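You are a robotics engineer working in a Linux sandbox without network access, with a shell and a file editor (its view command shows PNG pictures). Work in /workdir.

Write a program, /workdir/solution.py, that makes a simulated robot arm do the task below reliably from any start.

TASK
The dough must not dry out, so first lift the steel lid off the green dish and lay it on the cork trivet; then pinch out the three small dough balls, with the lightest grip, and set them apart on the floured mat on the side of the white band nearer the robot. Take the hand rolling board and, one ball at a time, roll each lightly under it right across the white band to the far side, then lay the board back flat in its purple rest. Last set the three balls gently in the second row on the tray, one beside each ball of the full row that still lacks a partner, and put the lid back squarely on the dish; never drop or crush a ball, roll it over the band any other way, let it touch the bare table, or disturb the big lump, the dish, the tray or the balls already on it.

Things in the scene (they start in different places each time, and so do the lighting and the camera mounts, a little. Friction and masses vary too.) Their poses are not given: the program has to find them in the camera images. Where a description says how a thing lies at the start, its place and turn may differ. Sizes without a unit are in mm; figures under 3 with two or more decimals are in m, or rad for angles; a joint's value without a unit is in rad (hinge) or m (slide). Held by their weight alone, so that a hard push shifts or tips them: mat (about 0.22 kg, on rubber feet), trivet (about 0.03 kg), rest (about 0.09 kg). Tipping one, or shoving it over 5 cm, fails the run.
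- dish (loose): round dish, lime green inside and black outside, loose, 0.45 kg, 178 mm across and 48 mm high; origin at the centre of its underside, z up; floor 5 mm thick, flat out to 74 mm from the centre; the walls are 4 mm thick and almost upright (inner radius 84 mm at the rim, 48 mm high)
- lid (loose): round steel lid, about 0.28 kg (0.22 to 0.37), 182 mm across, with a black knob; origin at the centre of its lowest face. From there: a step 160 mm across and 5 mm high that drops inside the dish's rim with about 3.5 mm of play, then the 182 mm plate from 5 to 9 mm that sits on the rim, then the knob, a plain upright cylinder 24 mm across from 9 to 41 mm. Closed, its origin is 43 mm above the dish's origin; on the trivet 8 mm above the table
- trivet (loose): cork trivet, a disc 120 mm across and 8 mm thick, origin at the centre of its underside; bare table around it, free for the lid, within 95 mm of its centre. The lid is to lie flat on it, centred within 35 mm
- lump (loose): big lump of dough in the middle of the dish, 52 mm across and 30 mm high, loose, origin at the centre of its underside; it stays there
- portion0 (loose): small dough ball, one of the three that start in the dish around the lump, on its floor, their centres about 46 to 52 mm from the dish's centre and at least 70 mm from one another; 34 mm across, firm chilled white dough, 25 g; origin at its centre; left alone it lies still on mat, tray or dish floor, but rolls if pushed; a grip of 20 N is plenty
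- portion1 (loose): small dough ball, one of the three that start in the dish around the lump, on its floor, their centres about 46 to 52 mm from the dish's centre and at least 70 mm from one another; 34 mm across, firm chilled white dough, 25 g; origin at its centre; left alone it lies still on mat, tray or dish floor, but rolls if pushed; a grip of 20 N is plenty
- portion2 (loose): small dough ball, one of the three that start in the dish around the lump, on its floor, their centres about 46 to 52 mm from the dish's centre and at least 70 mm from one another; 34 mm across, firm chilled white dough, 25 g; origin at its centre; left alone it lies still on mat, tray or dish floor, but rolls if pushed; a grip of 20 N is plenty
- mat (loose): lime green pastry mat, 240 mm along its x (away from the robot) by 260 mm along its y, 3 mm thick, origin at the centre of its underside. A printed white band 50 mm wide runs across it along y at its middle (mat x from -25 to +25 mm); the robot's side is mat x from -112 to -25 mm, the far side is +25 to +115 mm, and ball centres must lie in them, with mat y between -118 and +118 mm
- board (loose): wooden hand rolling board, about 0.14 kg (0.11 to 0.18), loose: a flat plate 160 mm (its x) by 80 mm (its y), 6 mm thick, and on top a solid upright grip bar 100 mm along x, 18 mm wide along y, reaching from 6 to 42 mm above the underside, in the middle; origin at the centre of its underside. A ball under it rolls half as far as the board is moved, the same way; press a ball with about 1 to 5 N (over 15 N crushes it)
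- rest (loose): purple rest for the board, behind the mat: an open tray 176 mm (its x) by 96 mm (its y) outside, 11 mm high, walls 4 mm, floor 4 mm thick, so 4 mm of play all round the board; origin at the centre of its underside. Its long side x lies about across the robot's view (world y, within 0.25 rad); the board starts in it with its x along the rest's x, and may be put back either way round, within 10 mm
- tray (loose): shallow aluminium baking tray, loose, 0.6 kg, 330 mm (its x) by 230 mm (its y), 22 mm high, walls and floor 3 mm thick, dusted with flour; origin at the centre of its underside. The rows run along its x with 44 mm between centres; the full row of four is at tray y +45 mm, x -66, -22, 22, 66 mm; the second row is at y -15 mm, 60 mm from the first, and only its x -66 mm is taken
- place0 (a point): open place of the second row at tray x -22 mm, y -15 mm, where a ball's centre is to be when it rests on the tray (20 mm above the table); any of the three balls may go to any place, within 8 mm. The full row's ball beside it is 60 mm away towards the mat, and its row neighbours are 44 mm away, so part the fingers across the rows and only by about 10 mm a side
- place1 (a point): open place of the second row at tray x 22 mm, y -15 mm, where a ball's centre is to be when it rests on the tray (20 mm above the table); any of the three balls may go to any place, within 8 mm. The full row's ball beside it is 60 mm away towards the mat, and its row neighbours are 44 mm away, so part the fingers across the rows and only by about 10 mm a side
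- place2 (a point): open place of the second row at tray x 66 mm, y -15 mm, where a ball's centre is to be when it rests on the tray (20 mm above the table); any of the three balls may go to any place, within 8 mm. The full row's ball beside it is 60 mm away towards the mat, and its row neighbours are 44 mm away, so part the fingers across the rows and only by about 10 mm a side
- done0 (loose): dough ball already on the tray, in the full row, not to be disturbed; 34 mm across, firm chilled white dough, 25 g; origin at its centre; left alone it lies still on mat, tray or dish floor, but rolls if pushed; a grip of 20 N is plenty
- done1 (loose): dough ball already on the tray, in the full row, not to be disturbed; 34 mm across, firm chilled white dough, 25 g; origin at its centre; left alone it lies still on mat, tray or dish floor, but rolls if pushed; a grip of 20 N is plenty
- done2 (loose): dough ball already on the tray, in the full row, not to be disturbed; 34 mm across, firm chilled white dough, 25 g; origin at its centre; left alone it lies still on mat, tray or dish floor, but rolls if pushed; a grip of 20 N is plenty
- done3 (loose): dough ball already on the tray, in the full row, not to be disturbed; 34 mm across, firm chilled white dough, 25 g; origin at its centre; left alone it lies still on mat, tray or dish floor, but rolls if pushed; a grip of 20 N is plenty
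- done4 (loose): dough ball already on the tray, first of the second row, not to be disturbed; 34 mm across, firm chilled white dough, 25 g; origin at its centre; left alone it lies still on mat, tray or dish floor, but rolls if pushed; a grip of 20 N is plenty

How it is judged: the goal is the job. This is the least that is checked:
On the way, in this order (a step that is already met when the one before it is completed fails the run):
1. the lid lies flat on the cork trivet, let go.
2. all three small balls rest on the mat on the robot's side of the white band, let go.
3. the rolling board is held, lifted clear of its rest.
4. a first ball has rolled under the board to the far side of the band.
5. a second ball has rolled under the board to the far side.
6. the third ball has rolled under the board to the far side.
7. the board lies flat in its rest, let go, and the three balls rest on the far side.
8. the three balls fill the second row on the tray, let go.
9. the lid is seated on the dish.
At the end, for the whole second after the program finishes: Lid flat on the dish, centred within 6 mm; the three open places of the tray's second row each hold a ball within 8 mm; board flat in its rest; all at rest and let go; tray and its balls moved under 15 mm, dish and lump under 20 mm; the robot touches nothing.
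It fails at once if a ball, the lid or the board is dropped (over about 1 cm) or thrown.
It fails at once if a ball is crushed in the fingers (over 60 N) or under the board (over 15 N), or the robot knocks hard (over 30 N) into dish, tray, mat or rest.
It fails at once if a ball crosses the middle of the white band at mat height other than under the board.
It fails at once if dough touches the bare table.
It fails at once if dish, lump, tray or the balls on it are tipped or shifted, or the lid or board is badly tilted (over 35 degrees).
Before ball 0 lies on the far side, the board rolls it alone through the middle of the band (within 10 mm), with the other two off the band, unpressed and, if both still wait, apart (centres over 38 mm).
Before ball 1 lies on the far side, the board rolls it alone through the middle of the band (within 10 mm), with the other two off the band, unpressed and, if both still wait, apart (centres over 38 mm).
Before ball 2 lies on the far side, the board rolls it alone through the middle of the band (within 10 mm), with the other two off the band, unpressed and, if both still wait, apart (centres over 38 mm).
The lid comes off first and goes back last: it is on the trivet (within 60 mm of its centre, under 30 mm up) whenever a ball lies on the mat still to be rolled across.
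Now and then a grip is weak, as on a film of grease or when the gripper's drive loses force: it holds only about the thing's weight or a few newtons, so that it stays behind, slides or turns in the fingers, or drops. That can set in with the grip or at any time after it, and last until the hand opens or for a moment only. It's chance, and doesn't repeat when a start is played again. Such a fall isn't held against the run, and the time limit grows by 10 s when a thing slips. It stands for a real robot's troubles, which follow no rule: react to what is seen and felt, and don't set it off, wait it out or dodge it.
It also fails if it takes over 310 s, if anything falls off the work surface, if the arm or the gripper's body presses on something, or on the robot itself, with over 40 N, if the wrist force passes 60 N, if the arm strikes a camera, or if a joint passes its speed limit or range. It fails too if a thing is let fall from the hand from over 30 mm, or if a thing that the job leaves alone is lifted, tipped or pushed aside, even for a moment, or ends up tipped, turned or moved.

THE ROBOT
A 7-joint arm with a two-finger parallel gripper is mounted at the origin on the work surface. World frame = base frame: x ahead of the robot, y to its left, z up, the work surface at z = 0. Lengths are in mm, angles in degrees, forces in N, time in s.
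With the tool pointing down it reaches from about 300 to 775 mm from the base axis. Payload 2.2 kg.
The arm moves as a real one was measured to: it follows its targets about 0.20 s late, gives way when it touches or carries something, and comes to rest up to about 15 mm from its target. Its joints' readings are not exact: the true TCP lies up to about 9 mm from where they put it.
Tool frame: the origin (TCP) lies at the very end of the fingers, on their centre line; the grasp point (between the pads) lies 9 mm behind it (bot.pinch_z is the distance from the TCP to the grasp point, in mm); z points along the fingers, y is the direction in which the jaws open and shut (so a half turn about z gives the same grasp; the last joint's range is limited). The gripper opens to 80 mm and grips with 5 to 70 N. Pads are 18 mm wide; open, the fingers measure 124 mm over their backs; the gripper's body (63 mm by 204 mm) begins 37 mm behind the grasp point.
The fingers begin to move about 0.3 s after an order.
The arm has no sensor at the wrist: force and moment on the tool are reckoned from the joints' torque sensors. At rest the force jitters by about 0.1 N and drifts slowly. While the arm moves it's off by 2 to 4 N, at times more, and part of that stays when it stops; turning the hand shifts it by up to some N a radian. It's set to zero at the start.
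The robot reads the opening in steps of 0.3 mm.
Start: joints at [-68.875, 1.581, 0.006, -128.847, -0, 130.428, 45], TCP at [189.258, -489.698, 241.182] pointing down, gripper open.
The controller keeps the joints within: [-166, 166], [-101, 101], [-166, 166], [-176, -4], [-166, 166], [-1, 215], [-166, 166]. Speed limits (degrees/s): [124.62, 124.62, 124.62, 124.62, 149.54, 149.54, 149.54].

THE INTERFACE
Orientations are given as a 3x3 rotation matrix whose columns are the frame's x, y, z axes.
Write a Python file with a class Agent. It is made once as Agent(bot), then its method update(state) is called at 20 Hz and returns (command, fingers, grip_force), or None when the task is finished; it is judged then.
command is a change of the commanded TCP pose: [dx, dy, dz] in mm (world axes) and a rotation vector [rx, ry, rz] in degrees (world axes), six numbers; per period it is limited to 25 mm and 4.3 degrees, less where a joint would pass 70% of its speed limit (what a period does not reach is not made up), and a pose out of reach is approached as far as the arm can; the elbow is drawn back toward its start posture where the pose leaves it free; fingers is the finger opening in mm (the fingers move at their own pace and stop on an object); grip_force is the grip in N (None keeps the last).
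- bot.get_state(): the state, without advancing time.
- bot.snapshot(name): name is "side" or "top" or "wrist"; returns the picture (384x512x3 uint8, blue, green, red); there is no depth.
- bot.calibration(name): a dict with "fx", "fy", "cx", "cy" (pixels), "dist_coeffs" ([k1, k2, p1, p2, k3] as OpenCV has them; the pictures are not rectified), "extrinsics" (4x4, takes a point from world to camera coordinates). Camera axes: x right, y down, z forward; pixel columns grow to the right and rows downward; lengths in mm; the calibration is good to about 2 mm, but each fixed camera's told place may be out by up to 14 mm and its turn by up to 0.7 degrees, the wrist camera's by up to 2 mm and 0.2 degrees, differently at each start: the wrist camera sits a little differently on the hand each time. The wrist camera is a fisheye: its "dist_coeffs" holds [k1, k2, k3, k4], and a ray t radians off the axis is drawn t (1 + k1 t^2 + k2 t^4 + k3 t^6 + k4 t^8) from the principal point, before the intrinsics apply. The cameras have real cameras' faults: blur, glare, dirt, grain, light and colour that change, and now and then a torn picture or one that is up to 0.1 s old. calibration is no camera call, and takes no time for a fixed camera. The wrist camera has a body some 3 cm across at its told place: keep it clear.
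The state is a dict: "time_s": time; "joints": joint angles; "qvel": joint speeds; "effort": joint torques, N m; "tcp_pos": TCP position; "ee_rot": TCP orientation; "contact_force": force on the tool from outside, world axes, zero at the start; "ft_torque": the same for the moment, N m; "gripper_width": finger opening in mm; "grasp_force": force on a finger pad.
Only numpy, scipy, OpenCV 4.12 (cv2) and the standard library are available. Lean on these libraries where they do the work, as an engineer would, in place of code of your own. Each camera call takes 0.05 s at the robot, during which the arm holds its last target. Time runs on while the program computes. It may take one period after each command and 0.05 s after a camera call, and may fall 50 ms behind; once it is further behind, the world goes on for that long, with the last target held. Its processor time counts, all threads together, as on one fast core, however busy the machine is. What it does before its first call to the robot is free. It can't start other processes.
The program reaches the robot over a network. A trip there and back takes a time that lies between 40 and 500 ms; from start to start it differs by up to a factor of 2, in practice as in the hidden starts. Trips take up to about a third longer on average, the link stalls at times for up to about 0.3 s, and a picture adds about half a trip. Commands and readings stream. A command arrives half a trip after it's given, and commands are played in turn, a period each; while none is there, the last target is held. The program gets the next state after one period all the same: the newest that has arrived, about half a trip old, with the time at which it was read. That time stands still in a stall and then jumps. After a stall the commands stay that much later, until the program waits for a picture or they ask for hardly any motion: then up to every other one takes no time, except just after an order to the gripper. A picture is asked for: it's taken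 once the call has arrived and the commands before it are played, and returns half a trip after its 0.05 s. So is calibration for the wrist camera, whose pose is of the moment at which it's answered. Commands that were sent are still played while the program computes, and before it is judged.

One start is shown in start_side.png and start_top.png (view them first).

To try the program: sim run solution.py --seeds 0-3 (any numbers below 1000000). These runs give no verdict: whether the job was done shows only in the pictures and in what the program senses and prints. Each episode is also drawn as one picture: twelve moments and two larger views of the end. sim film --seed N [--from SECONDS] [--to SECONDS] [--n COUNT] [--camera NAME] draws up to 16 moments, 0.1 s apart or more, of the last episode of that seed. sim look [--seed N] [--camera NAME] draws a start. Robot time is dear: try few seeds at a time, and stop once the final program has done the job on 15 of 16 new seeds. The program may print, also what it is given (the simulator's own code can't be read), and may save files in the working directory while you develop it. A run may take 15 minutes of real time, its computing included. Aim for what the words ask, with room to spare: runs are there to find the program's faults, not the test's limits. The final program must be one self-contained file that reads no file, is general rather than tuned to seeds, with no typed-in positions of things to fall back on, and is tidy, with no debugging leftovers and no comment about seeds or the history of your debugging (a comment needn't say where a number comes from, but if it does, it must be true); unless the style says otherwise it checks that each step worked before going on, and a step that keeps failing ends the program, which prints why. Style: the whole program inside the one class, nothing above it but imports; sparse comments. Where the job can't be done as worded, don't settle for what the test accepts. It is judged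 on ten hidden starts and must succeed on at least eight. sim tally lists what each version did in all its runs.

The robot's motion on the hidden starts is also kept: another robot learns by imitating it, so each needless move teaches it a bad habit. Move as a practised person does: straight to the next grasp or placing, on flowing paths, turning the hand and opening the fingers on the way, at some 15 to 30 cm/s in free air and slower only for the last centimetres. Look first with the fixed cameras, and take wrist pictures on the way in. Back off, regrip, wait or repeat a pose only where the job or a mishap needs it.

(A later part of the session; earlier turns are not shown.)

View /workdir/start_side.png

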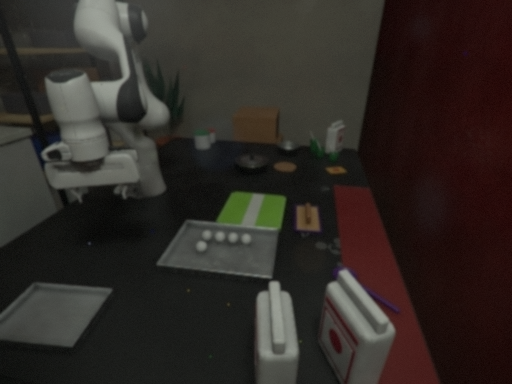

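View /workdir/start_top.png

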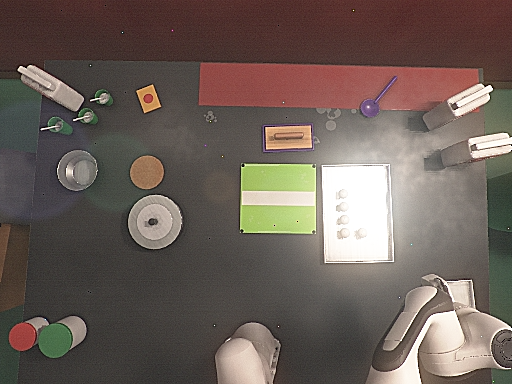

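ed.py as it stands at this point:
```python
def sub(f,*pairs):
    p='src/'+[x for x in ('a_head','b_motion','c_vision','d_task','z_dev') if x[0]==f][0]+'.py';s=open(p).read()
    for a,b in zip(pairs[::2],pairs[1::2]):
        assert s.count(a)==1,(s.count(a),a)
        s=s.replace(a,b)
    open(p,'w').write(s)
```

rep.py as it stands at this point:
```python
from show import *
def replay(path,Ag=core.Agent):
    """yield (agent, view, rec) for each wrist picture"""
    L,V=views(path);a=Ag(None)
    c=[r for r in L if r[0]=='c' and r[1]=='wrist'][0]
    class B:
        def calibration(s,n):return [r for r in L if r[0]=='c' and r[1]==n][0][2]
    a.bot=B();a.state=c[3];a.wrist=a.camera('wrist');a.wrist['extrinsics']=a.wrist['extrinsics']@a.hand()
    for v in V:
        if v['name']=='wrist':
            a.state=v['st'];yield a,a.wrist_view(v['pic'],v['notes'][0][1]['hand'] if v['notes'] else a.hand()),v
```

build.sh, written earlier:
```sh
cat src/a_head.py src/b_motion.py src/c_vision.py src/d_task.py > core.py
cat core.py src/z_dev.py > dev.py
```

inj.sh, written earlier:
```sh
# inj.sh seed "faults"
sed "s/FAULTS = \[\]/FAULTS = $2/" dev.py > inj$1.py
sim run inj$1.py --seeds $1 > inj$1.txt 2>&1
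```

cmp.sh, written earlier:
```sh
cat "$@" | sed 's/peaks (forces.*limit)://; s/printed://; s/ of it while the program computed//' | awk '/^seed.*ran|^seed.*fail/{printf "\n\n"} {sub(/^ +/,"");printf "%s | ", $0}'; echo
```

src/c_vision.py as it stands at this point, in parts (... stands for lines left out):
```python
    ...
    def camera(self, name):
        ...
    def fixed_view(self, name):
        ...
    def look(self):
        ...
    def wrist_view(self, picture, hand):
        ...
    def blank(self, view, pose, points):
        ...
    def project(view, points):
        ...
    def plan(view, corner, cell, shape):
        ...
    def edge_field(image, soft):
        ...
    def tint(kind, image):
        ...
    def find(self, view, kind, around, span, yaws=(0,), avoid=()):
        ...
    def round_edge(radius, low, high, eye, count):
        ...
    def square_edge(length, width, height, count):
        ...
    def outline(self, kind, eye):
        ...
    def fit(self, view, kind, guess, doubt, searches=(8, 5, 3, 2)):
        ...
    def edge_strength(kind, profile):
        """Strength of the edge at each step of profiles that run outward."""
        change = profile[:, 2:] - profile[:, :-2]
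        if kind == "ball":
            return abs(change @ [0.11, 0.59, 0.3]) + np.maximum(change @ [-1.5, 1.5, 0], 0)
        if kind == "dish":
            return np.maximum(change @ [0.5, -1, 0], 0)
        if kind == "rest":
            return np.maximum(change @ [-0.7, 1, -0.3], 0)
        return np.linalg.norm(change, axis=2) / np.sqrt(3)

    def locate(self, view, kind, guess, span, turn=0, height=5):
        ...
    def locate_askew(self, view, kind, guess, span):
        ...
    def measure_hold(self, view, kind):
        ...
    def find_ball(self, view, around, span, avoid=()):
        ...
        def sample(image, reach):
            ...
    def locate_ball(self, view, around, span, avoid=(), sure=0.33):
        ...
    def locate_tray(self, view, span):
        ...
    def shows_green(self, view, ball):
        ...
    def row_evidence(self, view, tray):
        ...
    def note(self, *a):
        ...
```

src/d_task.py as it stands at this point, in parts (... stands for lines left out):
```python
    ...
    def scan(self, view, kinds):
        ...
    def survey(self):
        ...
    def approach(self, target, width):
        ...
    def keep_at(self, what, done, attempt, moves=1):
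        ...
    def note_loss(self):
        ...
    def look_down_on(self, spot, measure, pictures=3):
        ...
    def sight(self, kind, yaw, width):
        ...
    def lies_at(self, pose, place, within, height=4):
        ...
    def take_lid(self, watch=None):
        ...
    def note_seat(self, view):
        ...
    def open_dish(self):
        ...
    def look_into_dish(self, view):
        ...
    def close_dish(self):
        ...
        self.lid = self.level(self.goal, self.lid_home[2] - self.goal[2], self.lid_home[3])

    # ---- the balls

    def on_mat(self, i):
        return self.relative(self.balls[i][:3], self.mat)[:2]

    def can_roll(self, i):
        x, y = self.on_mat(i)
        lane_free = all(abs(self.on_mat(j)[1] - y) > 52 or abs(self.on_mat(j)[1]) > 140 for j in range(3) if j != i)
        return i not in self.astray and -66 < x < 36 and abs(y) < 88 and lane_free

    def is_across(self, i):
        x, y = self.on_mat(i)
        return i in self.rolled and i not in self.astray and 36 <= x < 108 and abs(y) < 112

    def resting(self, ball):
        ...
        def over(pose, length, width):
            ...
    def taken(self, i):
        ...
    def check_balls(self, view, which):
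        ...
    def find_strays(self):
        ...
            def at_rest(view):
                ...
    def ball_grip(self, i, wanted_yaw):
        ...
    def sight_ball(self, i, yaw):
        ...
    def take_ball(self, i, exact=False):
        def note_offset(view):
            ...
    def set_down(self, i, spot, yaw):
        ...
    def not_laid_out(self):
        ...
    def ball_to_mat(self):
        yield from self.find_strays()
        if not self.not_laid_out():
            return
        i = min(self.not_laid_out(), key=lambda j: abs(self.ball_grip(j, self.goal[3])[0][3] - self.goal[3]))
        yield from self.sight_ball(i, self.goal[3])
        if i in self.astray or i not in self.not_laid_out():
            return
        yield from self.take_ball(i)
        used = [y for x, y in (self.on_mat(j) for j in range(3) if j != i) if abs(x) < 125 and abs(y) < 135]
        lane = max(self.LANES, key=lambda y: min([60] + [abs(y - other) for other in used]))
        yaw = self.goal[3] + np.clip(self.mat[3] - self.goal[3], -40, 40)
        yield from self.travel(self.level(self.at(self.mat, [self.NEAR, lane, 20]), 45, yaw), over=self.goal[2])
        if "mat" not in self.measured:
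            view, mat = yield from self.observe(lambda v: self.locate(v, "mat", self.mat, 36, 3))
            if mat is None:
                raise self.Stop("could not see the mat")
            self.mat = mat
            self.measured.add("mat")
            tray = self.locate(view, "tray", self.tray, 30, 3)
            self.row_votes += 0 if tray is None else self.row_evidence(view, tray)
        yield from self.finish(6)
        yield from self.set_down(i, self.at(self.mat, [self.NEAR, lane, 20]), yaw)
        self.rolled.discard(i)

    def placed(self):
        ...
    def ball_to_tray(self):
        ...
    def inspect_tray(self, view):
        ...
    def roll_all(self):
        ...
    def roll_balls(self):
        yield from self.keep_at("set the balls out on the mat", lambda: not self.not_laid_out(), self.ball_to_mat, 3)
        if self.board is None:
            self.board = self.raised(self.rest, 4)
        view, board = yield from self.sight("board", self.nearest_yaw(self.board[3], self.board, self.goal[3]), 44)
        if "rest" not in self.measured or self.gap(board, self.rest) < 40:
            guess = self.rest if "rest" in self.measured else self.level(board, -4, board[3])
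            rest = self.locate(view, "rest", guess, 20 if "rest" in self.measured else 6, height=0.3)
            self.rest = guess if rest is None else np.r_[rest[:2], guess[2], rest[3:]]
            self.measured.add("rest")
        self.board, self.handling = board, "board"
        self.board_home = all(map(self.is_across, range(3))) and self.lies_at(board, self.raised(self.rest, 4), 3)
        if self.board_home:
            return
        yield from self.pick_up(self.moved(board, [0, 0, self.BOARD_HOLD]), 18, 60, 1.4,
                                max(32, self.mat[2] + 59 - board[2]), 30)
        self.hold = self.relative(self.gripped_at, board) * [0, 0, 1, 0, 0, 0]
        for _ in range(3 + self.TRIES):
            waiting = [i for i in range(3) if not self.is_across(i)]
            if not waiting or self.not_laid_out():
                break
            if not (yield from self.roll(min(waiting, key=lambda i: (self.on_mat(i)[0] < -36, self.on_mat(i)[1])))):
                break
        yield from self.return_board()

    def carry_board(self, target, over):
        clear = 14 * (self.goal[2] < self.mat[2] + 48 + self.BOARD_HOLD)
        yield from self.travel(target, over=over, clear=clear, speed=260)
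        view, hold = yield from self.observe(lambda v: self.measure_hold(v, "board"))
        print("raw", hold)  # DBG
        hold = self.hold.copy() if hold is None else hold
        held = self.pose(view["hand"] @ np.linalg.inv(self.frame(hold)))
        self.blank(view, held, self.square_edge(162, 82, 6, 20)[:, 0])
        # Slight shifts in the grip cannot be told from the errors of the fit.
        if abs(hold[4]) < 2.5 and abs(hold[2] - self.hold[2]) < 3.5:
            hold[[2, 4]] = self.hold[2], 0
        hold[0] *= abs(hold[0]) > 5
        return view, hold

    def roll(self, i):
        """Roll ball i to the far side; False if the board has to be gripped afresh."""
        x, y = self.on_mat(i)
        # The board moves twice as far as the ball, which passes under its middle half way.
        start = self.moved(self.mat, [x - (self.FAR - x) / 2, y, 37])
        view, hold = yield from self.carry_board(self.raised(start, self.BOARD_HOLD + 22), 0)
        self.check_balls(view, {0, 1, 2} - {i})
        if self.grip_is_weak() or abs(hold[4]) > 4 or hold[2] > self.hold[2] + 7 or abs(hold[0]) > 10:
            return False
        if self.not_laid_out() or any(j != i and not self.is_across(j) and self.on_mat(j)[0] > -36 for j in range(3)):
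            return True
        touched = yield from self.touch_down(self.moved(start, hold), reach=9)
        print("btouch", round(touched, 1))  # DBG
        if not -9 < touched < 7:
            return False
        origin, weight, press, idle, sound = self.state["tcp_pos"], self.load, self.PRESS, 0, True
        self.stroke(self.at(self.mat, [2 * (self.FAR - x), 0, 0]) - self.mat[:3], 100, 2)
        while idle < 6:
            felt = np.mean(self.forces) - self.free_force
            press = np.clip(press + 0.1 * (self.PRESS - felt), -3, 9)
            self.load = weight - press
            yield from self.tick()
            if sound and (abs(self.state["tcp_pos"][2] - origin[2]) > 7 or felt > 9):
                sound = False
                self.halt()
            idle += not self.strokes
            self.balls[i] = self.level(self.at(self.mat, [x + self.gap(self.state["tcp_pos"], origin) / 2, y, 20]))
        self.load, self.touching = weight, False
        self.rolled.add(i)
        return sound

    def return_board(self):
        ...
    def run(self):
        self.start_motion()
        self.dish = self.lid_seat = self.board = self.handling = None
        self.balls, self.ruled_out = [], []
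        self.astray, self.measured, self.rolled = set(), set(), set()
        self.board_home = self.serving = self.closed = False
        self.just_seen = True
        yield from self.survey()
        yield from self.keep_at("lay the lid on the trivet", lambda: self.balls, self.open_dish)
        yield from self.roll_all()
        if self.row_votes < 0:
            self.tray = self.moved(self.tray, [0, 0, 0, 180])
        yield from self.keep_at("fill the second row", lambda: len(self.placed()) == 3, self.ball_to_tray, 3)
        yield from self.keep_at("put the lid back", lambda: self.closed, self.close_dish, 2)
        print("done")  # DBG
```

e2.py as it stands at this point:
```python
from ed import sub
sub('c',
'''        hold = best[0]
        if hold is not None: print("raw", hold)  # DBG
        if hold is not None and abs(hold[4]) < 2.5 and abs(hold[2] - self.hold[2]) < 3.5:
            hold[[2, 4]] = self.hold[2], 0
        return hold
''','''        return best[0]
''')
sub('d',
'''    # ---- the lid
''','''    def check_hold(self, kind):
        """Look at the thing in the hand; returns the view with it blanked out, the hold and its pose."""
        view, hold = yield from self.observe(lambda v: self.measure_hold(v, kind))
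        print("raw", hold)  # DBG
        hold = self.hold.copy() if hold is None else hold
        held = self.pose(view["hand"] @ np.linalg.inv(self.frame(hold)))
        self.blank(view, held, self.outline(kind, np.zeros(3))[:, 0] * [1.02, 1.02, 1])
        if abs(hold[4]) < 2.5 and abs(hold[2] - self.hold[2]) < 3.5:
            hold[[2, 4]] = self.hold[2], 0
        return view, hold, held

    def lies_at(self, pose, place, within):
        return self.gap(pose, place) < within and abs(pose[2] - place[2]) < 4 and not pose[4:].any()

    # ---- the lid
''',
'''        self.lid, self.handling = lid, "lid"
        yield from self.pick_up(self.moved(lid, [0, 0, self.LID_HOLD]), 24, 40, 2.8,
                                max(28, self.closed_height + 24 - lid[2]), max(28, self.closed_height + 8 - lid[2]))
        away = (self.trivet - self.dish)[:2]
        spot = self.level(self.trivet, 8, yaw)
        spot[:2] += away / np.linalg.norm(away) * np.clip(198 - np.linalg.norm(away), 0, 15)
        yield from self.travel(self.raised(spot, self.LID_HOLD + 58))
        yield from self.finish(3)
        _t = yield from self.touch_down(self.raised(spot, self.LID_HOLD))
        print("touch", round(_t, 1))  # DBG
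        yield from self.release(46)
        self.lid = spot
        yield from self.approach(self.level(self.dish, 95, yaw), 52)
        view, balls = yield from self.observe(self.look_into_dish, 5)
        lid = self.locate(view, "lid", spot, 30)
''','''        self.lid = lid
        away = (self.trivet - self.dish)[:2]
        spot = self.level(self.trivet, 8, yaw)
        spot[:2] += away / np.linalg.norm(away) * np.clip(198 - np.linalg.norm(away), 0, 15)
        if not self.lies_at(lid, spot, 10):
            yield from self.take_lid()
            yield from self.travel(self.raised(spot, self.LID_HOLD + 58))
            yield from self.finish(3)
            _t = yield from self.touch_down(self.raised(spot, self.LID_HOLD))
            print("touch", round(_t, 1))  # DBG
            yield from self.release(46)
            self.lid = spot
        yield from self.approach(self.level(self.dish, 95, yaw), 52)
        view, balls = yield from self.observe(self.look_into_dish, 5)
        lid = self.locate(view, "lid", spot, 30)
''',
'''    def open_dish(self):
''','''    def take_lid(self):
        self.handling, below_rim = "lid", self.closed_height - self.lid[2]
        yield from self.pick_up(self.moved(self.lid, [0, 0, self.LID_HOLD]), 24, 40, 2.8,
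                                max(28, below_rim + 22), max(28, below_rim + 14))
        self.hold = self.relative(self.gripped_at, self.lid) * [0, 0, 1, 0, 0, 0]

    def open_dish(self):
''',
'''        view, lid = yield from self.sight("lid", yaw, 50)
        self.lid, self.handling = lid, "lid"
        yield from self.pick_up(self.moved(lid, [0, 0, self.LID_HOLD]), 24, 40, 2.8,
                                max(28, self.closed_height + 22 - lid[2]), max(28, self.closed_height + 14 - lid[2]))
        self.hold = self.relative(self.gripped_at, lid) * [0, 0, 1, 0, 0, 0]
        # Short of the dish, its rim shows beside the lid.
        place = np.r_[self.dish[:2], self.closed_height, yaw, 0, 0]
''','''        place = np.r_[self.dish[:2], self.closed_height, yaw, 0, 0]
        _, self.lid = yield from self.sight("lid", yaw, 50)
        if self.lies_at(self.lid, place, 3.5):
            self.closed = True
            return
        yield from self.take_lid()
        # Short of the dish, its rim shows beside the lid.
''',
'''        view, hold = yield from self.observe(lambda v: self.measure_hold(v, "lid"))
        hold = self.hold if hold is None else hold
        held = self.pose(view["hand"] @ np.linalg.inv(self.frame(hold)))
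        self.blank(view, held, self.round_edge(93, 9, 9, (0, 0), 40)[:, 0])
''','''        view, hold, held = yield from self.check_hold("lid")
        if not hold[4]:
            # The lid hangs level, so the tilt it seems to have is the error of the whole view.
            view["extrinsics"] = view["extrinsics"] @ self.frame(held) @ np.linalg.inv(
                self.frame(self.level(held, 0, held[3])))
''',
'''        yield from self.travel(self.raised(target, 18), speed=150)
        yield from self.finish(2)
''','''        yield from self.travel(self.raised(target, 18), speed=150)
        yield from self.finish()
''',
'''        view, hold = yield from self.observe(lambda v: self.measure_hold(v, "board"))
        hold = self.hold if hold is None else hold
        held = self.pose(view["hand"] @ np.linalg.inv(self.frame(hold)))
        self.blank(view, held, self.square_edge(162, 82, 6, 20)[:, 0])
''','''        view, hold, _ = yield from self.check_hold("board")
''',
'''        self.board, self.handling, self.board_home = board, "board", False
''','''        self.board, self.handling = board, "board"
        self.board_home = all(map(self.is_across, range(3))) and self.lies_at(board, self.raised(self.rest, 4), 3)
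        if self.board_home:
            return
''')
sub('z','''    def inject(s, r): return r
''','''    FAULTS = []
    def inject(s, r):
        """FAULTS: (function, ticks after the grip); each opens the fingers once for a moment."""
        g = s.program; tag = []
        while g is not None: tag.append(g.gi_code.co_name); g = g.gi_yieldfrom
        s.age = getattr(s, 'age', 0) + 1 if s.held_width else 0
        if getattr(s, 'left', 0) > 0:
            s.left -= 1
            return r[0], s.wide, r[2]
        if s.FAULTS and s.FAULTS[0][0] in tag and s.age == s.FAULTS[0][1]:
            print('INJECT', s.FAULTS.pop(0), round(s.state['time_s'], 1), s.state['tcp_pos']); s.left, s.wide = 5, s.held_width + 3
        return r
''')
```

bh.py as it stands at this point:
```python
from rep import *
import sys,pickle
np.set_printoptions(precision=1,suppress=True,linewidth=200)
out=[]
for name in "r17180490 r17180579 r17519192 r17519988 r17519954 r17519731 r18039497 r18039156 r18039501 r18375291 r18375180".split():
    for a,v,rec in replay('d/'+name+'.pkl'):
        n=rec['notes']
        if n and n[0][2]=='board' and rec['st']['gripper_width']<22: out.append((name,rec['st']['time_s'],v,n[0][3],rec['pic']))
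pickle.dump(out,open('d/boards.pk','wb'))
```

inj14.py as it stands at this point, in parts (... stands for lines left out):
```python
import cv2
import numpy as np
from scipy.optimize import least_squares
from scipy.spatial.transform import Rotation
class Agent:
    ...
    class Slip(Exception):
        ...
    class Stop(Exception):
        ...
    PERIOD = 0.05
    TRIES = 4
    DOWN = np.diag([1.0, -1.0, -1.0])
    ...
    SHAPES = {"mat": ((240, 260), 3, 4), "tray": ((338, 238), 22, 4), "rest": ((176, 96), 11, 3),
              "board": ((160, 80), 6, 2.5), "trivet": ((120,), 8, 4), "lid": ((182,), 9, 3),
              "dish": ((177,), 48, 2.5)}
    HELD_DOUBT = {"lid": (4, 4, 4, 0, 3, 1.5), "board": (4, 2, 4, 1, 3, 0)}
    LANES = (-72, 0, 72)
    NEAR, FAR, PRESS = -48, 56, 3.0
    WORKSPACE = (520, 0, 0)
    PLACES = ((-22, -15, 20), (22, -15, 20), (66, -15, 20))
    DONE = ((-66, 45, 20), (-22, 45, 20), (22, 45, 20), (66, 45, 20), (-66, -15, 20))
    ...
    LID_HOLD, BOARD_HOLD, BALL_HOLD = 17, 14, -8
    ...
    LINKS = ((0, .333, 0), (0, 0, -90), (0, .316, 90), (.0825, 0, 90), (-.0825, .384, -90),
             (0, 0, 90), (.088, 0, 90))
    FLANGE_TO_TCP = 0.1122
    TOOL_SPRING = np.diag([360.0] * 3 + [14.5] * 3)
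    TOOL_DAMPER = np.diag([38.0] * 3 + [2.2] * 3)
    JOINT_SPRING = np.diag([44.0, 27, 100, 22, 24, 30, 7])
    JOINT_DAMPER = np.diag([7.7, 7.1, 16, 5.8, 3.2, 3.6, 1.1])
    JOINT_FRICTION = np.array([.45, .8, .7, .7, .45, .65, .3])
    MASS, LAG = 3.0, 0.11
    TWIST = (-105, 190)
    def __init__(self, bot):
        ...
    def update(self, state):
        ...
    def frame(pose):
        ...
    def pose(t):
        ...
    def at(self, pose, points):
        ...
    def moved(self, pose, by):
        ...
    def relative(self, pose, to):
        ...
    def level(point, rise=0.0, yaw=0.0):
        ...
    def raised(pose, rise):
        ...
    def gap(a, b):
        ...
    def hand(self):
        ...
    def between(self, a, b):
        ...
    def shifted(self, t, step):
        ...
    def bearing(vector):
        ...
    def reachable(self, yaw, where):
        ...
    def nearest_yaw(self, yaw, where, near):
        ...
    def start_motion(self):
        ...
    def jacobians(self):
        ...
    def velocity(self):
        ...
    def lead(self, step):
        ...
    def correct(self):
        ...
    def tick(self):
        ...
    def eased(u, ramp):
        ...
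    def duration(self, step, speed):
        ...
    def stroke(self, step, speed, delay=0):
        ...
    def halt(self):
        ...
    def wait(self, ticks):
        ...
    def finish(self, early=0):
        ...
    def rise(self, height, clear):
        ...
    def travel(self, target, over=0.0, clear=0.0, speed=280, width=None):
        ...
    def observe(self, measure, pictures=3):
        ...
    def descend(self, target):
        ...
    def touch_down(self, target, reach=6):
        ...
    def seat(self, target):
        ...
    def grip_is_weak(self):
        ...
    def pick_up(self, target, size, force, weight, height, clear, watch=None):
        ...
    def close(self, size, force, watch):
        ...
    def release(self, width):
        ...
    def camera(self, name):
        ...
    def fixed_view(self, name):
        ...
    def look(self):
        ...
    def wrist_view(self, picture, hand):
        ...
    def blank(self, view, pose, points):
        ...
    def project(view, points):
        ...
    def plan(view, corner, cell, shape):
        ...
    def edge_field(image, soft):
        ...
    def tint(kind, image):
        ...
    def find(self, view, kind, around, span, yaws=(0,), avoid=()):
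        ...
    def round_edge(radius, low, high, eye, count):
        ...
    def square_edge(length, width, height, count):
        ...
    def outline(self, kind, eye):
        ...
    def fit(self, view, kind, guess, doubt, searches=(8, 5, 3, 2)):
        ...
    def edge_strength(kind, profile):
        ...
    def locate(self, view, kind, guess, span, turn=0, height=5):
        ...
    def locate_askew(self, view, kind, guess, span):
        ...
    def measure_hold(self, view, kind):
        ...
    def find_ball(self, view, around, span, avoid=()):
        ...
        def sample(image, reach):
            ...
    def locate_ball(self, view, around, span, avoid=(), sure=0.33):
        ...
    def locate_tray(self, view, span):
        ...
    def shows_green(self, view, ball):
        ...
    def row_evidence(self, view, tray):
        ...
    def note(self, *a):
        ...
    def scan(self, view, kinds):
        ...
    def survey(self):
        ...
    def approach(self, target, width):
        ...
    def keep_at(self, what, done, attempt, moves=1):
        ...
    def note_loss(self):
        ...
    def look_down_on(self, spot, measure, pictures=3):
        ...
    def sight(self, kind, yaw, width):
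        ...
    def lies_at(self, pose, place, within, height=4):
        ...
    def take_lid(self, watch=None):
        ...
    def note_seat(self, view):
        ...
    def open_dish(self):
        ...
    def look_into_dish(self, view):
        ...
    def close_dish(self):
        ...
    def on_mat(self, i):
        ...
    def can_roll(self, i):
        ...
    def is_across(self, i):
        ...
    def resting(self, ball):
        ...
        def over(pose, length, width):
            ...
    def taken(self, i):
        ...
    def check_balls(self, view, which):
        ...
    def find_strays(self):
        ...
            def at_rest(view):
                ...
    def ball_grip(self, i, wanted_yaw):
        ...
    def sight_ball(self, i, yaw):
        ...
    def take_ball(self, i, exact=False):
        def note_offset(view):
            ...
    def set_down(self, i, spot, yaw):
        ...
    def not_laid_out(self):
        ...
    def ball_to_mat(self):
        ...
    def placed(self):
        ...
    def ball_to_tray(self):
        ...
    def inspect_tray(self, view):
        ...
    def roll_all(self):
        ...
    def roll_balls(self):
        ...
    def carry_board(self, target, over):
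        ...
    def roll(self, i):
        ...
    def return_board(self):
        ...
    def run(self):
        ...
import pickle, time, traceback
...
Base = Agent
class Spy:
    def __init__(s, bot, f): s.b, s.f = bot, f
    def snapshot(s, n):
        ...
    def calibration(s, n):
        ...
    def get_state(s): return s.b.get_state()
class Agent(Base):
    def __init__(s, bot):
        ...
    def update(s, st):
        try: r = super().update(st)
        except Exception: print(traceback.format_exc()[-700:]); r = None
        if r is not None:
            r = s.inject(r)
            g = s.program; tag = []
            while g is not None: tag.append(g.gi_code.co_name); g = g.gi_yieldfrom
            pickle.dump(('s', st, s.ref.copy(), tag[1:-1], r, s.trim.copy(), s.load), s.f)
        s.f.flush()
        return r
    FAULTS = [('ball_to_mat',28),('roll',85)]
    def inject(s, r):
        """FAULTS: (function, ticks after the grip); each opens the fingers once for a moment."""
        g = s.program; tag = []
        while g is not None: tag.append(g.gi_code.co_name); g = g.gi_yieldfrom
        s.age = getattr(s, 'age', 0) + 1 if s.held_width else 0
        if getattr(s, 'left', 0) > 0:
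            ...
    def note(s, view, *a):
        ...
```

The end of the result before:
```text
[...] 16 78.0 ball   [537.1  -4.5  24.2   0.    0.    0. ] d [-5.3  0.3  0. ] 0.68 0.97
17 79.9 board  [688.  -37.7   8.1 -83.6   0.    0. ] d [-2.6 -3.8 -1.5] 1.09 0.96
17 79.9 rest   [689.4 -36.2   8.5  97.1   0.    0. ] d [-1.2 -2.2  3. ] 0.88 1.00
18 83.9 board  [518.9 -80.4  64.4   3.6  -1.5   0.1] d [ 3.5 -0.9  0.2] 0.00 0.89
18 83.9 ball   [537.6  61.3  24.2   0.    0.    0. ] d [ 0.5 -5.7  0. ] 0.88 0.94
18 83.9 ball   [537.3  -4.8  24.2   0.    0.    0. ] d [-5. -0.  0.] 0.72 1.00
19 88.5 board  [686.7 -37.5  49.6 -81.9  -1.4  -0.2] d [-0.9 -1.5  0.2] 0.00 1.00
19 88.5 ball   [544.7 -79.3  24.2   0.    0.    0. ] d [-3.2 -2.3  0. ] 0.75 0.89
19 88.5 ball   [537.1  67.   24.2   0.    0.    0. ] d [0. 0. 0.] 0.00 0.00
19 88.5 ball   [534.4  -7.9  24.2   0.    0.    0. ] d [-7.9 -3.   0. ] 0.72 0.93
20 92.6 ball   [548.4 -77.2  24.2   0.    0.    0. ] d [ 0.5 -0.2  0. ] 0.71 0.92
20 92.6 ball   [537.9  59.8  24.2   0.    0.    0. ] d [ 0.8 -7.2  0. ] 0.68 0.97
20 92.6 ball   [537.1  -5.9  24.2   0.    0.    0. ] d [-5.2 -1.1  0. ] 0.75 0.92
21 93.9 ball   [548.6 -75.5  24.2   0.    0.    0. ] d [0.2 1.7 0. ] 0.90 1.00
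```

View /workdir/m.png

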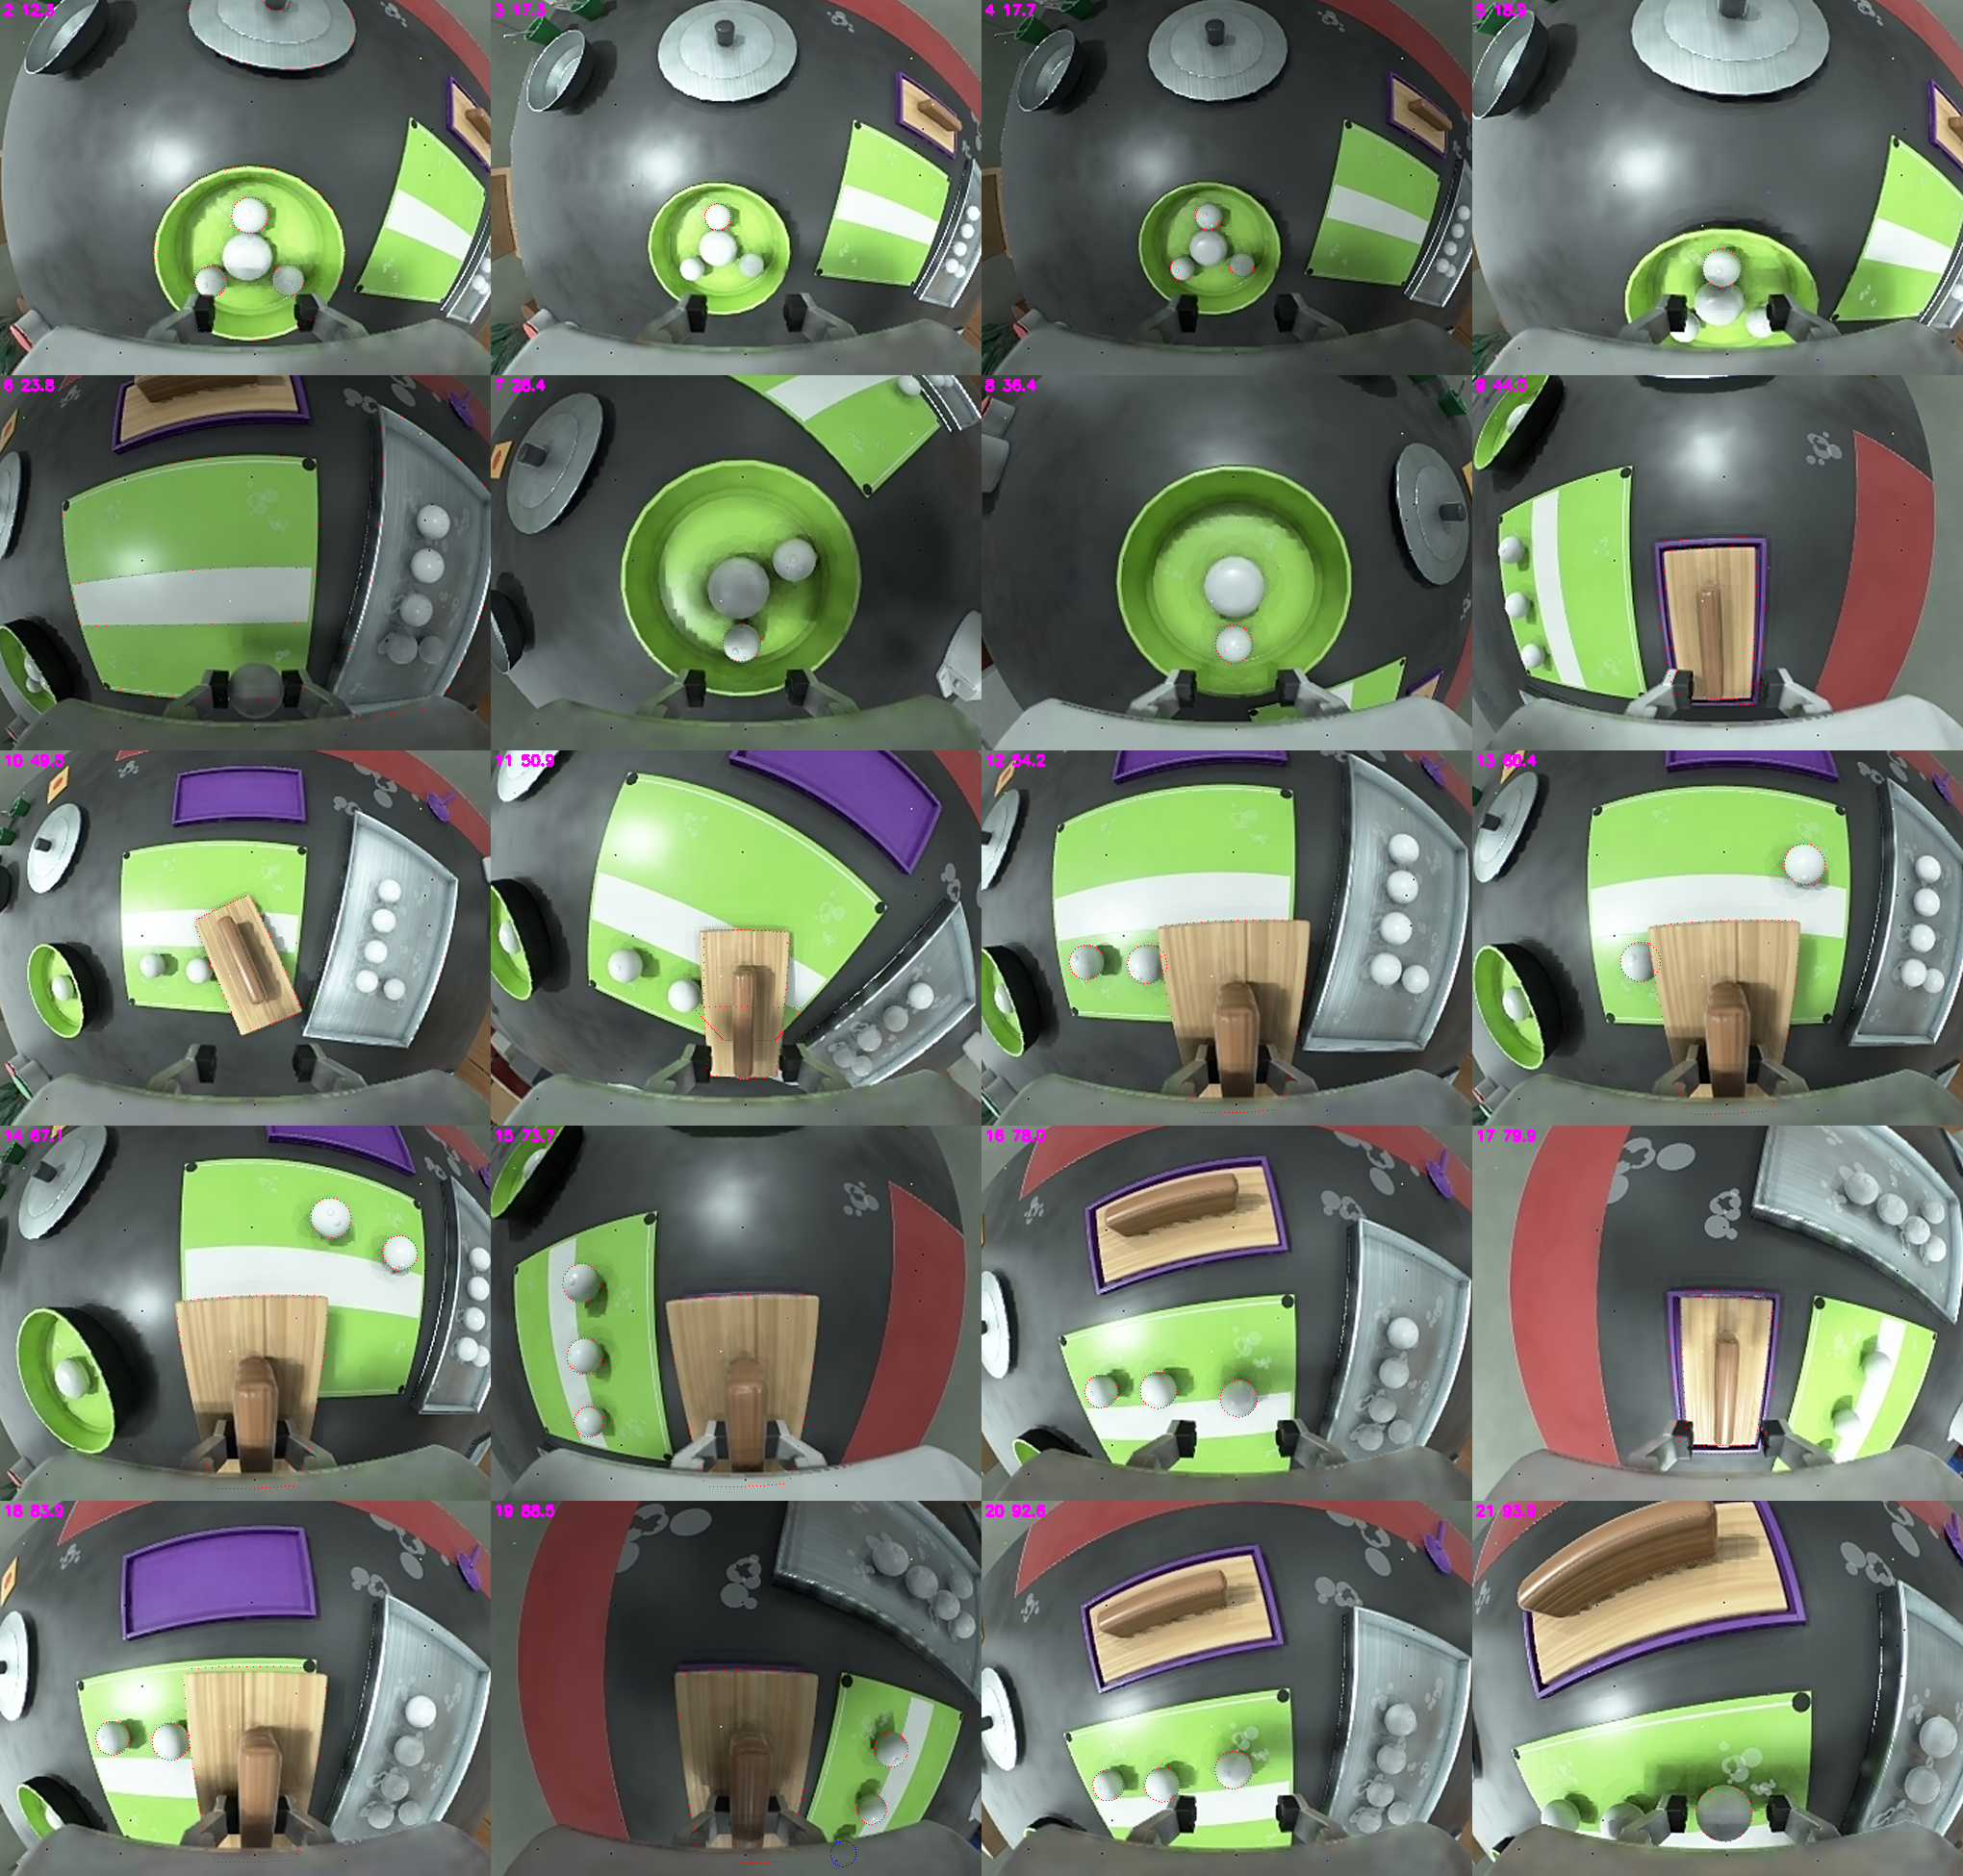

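```bash
cd /workdir && cat > e3.py <<'EOF'
from ed import sub
sub('c','''        return np.linalg.norm(change, axis=2) / np.sqrt(3)
''','''        contrast = np.linalg.norm(change, axis=2) / np.sqrt(3)
        if kind == "board":
            return np.maximum(change @ [[0, 0.8], [1.5, 0], [-1.5, -0.8]], 0).max(2) + 0.3 * contrast
        return contrast
''')
sub('d','''        lane_free = all(abs(self.on_mat(j)[1] - y) > 52 or abs(self.on_mat(j)[1]) > 140 for j in range(3) if j != i)
        return i not in self.astray and -66 < x < 36 and abs(y) < 88 and lane_free
''','''        in_lane = min(abs(y - lane) for lane in self.LANES) < 14
        return (i not in self.astray and -66 < x < (33 if i in self.rolled else -34)
                and in_lane and self.lane_room(i, y) > 50)
''',
'''    def can_roll(self, i):
''','''    def lane_room(self, i, lane):
        """How far to the side of a lane the other balls on the mat lie, up to ample."""
        others = (self.on_mat(j) for j in range(3) if j != i)
        return min([58] + [abs(y - lane) for x, y in others if abs(x) < 125 and abs(y) < 135])

    def can_roll(self, i):
''',
'36 <= x < 108','33 <= x < 108',
'''        i = min(self.not_laid_out(), key=lambda j: abs(self.ball_grip(j, self.goal[3])[0][3] - self.goal[3]))
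''','''        # Strays that block the lanes come first, then the ball that needs the least turn of the hand.
        i = min(self.not_laid_out(), key=lambda j: (
            -max(self.lane_room(j, lane) for lane in self.LANES), self.gap(self.balls[j], self.dish) < 84,
            abs(self.ball_grip(j, self.goal[3])[0][3] - self.goal[3])))
''',
'''        used = [y for x, y in (self.on_mat(j) for j in range(3) if j != i) if abs(x) < 125 and abs(y) < 135]
        lane = max(self.LANES, key=lambda y: min([60] + [abs(y - other) for other in used]))
''','''        lane = max(self.LANES, key=lambda y: self.lane_room(i, y))
''',
'''        yield from self.keep_at("set the balls out on the mat", lambda: not self.not_laid_out(), self.ball_to_mat, 3)
''','''        if "board" not in self.astray:
            yield from self.keep_at("set the balls out on the mat", lambda: not self.not_laid_out(), self.ball_to_mat, 3)
''',
'''            waiting = [i for i in range(3) if not self.is_across(i)]
            if not waiting or self.not_laid_out():
                break
            if not (yield from self.roll(min(waiting, key=lambda i: (self.on_mat(i)[0] < -36, self.on_mat(i)[1])))):
                break
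''','''            if self.next_to_roll() is None or not (yield from self.roll(self.next_to_roll())):
                break
''',
'''    def carry_board(''','''    def next_to_roll(self):
        waiting = [] if self.not_laid_out() else filter(self.can_roll, range(3))
        return min(waiting, key=lambda i: (i not in self.rolled, self.on_mat(i)[1]), default=None)

    def carry_board(''',
'''        if self.not_laid_out() or any(j != i and not self.is_across(j) and self.on_mat(j)[0] > -36 for j in range(3)):
''','''        if self.next_to_roll() != i:
''',
'''        self.load, self.touching = weight, False
        self.rolled.add(i)
''','''        self.load, self.touching = weight, False
''',
'''        origin, weight, press,''','''        self.rolled.add(i)
        origin, weight, press,''',
'abs(hold[4]) > 4 or','abs(hold[4]) > 7 or',
'abs(hold[4]) < 2.5 and abs(hold[2] - self.hold[2]) < 3.5','abs(hold[4]) < 3 and abs(hold[2] - self.hold[2]) < 4',
)
EOF
python3 e3.py; sh build.sh; cat > bl.py <<'EOF'
from rep import *
np.set_printoptions(precision=1,suppress=True,linewidth=200)
for name in "r17180579 r17519192 r17519988 r17519954 r17519731 r18039497 r18039156 r18039501 r18375291 r18375180".split():
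    for a,v,rec in replay('d/'+name+'.pkl'):
        n=rec['notes']
        if n and n[0][2]=='board' and rec['st']['gripper_width']>22 and len(n)==2:
            p=a.locate(v,'board',n[0][3],36,6); print(name,n[0][6][:4],a.relative(p,n[0][6])[:4],'rest',a.relative(n[1][6],p)[:4])
EOF
python3 bl.py
```

```text
r17180579 [718.8  -7.4  11.2  89.2] [ 0.1 -0.   0.2 -0. ] rest [-0.7  0.1 -2.6 -0.5]
r17519192 [700.1 101.5   9.7  80.1] [ 0.3 -0.1  0.2  0.2] rest [ 1.1  1.3 -2.1 -0.1]
r17519988 [641.1   2.8   6.9 -90.5] [ 0.   0.   0.4 -0. ] rest [ 1.8 -0.8  0.4  0.7]
r17519954 [699.6 -88.7   6.6 -79.3] [ 0.   0.   0.1 -0. ] rest [ 0.7 -0.5 -0.5  0.5]
r17519731 [711.2 -92.9   6.  101.4] [ 0.1 -0.   0.3 -0. ] rest [ 0.9  1.  -0.2  0.5]
r18039497 [680.6 -44.2   7.   77.8] [ 0.4  0.2  0.4 -0.3] rest [ 0.9  0.4 -1.4 -0.3]
r18039156 [681.4   9.8  11.1  90.3] [ 0.  -0.   0.2  0. ] rest [ 1.6 -0.6 -2.2  0.3]
r18039501 [680.4  10.6  10.1 100. ] [0.1 0.  0.1 0. ] rest [ 0.8  1.3 -2.6 -0.3]
r18375291 [681.1 -60.3   8.   97.5] [ 0.1 -0.1  0.3  0.1] rest [ 1.8  1.3 -0.1  1.1]
r18375291 [680.1 -59.8   9.6  98.2] [ 0.   0.1 -0.   0.1] rest [ 0.2  1.  -1.9  0.2]
r18375291 [679.3 -59.7   9.8  97.7] [ 0.1 -0.1  0.3 -0.1] rest [ 0.2  0.5 -2.1  0.8]
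r18375291 [679.3 -59.4  10.7  97.9] [ 0.1  0.1  0.1 -0. ] rest [-0.2  0.4 -3.   0.6]
r18375291 [681.  -65.9  10.7  98.1] [ 0.   0.4 -0.7 -0.2] rest [ 4.  -3.3 -0.9  0.4]
r18375180 [689.9 -34.    9.5  97.6] [ 0.  -0.1  0.   0. ] rest [-0.1 -0.6 -2.5 -0.9]
r18375180 [688.  -37.7   8.1 -83.6] [ 0.1 -0.   0.4  0. ] rest [  -1.4    1.6    0.  -179.3]
```

```bash
cd /workdir && cat > e4.py <<'EOF'
from ed import sub
sub('d','''        if "rest" not in self.measured or self.gap(board, self.rest) < 40:
            guess = self.rest if "rest" in self.measured else self.level(board, -4, board[3])
            rest = self.locate(view, "rest", guess, 20 if "rest" in self.measured else 6, height=0.3)
            self.rest = guess if rest is None else np.r_[rest[:2], guess[2], rest[3:]]
            self.measured.add("rest")
''','''        if self.board_home:
            self.rest = self.level(board, -4, board[3])
        if self.gap(board, self.rest) < 40:
            rest = self.locate(view, "rest", self.rest, 6 if self.board_home else 20, height=0.3)
            if rest is not None:
                self.rest += (rest - self.rest) * [1, 1, 0, 1, 0, 0] * (0.5 if self.board_home else 1)
''',
'''        self.board_home = self.serving = self.closed = False
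        self.just_seen = True
''','''        self.serving = self.closed = False
        self.board_home = self.just_seen = True
''')
EOF
python3 e4.py; sh build.sh
sh inj.sh 12 "[('open_dish',12),('ball_to_tray',30)]" &
sh inj.sh 14 "[('ball_to_mat',28),('roll',85)]" &
sh inj.sh 15 "[('ball_to_mat',18),('seat',400),('close_dish',20)]" &
wait; sh cmp.sh inj12.txt inj14.txt inj15.txt
```

```text


seed 12: ran (116.72 s, 0.73 s) | {'wrist_N': 4.53, 'joint_speed': 0.55} |  | LOG d/r18762029.pkl | [468.2 -60.    0.   -1.1   0.    0. ] [669.2 -40.5   0.   96.    0.    0. ] [576. 444.   0.   0.   0.   0.] [ 483.9 -388.4    0.   -87.8    0.     0. ] [370. 354.  43.   0.   0.   0.] 0.89084315 [] | seat seen [-2.1  0.2  1.   0.  -1.7 -0.4] 0.88 | INJECT ('open_dish', 12) 6.9 [376.2 347.6  86.8] | lost the grip while trying to lay the lid on the trivet | touch 1.9 | touch -2.8 | touch -2.4 | touch -1.7 | raw [-1.6  0.3 13.2 -0.  -2.   0. ] | btouch -2.0 | raw [-1.6  0.1 13.3  0.  -1.7 -0. ] | btouch -1.9 | raw [-1.4  0.1 13.4 -0.  -1.3  0. ] | btouch -1.8 | raw [-1.5 -0.  13.8 -0.1 -1.1  0. ] | seat -0.2 | INJECT ('ball_to_tray', 30) 76.7 [ 486.4 -310.7   76.5] | done balls [-1.6  1.1  0.9  1.   0.7  0.9  0.4 -0.2  0.2  6.1] | lost the grip while trying to fill the second row | touch 0.9 | touch 0.4 | touch -0.2 | done balls [ 1.8  0.2  0.9 -1.1] | tray [ 66.8 -12.2] | tray [ 23.4 -12.6] | tray [-21.5 -15. ] | lid [209.5  90.8 -33.7  -0.    0.    0. ] | hold [ 1.9  0.4 16.4  0.1  1.8  1.3] | seat 0.4 | lid [ 0.7 -1.3  0.2 -0.   0.   0. ] | done | seed 12 drawn, picture: /workdir/pics/film_27_12.png | 1 run | 

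seed 14: ran (115.94 s, 0.49 s) | {'wrist_N': 8.26, 'joint_speed': 0.56} |  | LOG d/r18762939.pkl | [477.9 -42.    0.   -1.9   0.    0. ] [714.8   4.2   0.  105.    0.    0. ] [600. 400.   0.   0.   0.   0.] [ 460.2 -298.2    0.    -3.8    0.     0. ] [400. 270.  43.   0.   0.   0.] 0.64299726 [] | seat seen [-2.1  0.6  0.5  0.  -1.2 -0.4] 0.94 | touch 2.6 | INJECT ('ball_to_mat', 28) 15.3 [398.1 100.6  80.7] | lost the grip while trying to set the balls out on the mat | touch -2.8 | touch -1.4 | touch 1.8 | raw [-3.3  0.7 16.7 -0.4 -1.2  0. ] | btouch 1.3 | INJECT ('roll', 85) 48.6 [ 385.7 -126.    56.1] | raw [-5.9  1.  13.4 -1.2 20.1 -0.4] | seat 7.0 | raw [-2.1  0.6 13.  -0.2 -1.4  0. ] | btouch -9.4 | raw [-2.1  0.3 13.8 -0.1 -0.8  0. ] | seat 4.4 | raw [-3.5  0.7 18.4  0.1 -3.7 -0. ] | btouch -9.7 | raw [-3.7  0.5 19.1 -0.3 -3.2  0. ] | seat 4.0 | raw [-2.8  0.6 17.6 -0.  -2.  -0. ] | btouch -9.7 | raw [-2.5  0.5 18.5 -0.2 -0.7  0. ] | seat -0.2 | raw [-2.2  0.7 16.6  0.2 -1.8 -0. ] | btouch -9.7 | raw [-2.2  0.5 17.3  0.1 -1.  -0. ] | seat -0.1 | stopped: could not roll the balls across the band | seed 14 drawn, picture: /workdir/pics/film_26_14.png | 1 run | 

seed 15: ran (109.3 s, 0.57 s) | {'wrist_N': 4.74, 'joint_speed': 0.54} |  | LOG d/r18763104.pkl | [462.3 -56.9   0.   -1.6   0.    0. ] [681.2 -78.7   0.   78.    0.    0. ] [572. 420.   0.   0.   0.   0.] [ 453.7 -442.7    0.    15.7    0.     0. ] [376. 300.  43.   0.   0.   0.] 0.8531355 [] | seat seen [-1.7  0.6  0.4  0.  -1.1 -0.2] 0.92 | touch 2.8 | INJECT ('ball_to_mat', 18) 15.1 [337.  274.1  81.6] | lost the grip while trying to set the balls out on the mat | touch -2.3 | touch -2.3 | touch -2.5 | raw [-2.8 -1.4 13.5 -0.  -1.8  0. ] | btouch -1.8 | raw [-2.9 -1.4 13.3  0.  -2.4 -0. ] | btouch -1.9 | raw [-2.8 -1.2 14.  -0.2 -1.4  0. ] | btouch -1.9 | raw [-2.7 -1.5 14.  -0.1 -1.   0. ] | seat -0.0 | done balls [-2.2 -2.3  0.3 -0.6  1.9 -0.7 17.1  1.1] | touch -2.2 | touch -0.3 | touch -0.6 | done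 balls [-0.4 -0.7  2.4  0.3] | tray [ 23.1 -13.5] | tray [-21.3 -13.9] | tray [ 68.3 -12.8] | lid [201.2 125.  -33.8   0.    0.    0. ] | hold [ 1.4 -1.5 16.   0.   0.9  0.8] | seat 0.3 | lid [ 0.7 -1.4 -0.1  0.   0.   0. ] | done | seed 15 drawn, picture: /workdir/pics/film_25_15.png | 1 run |
```

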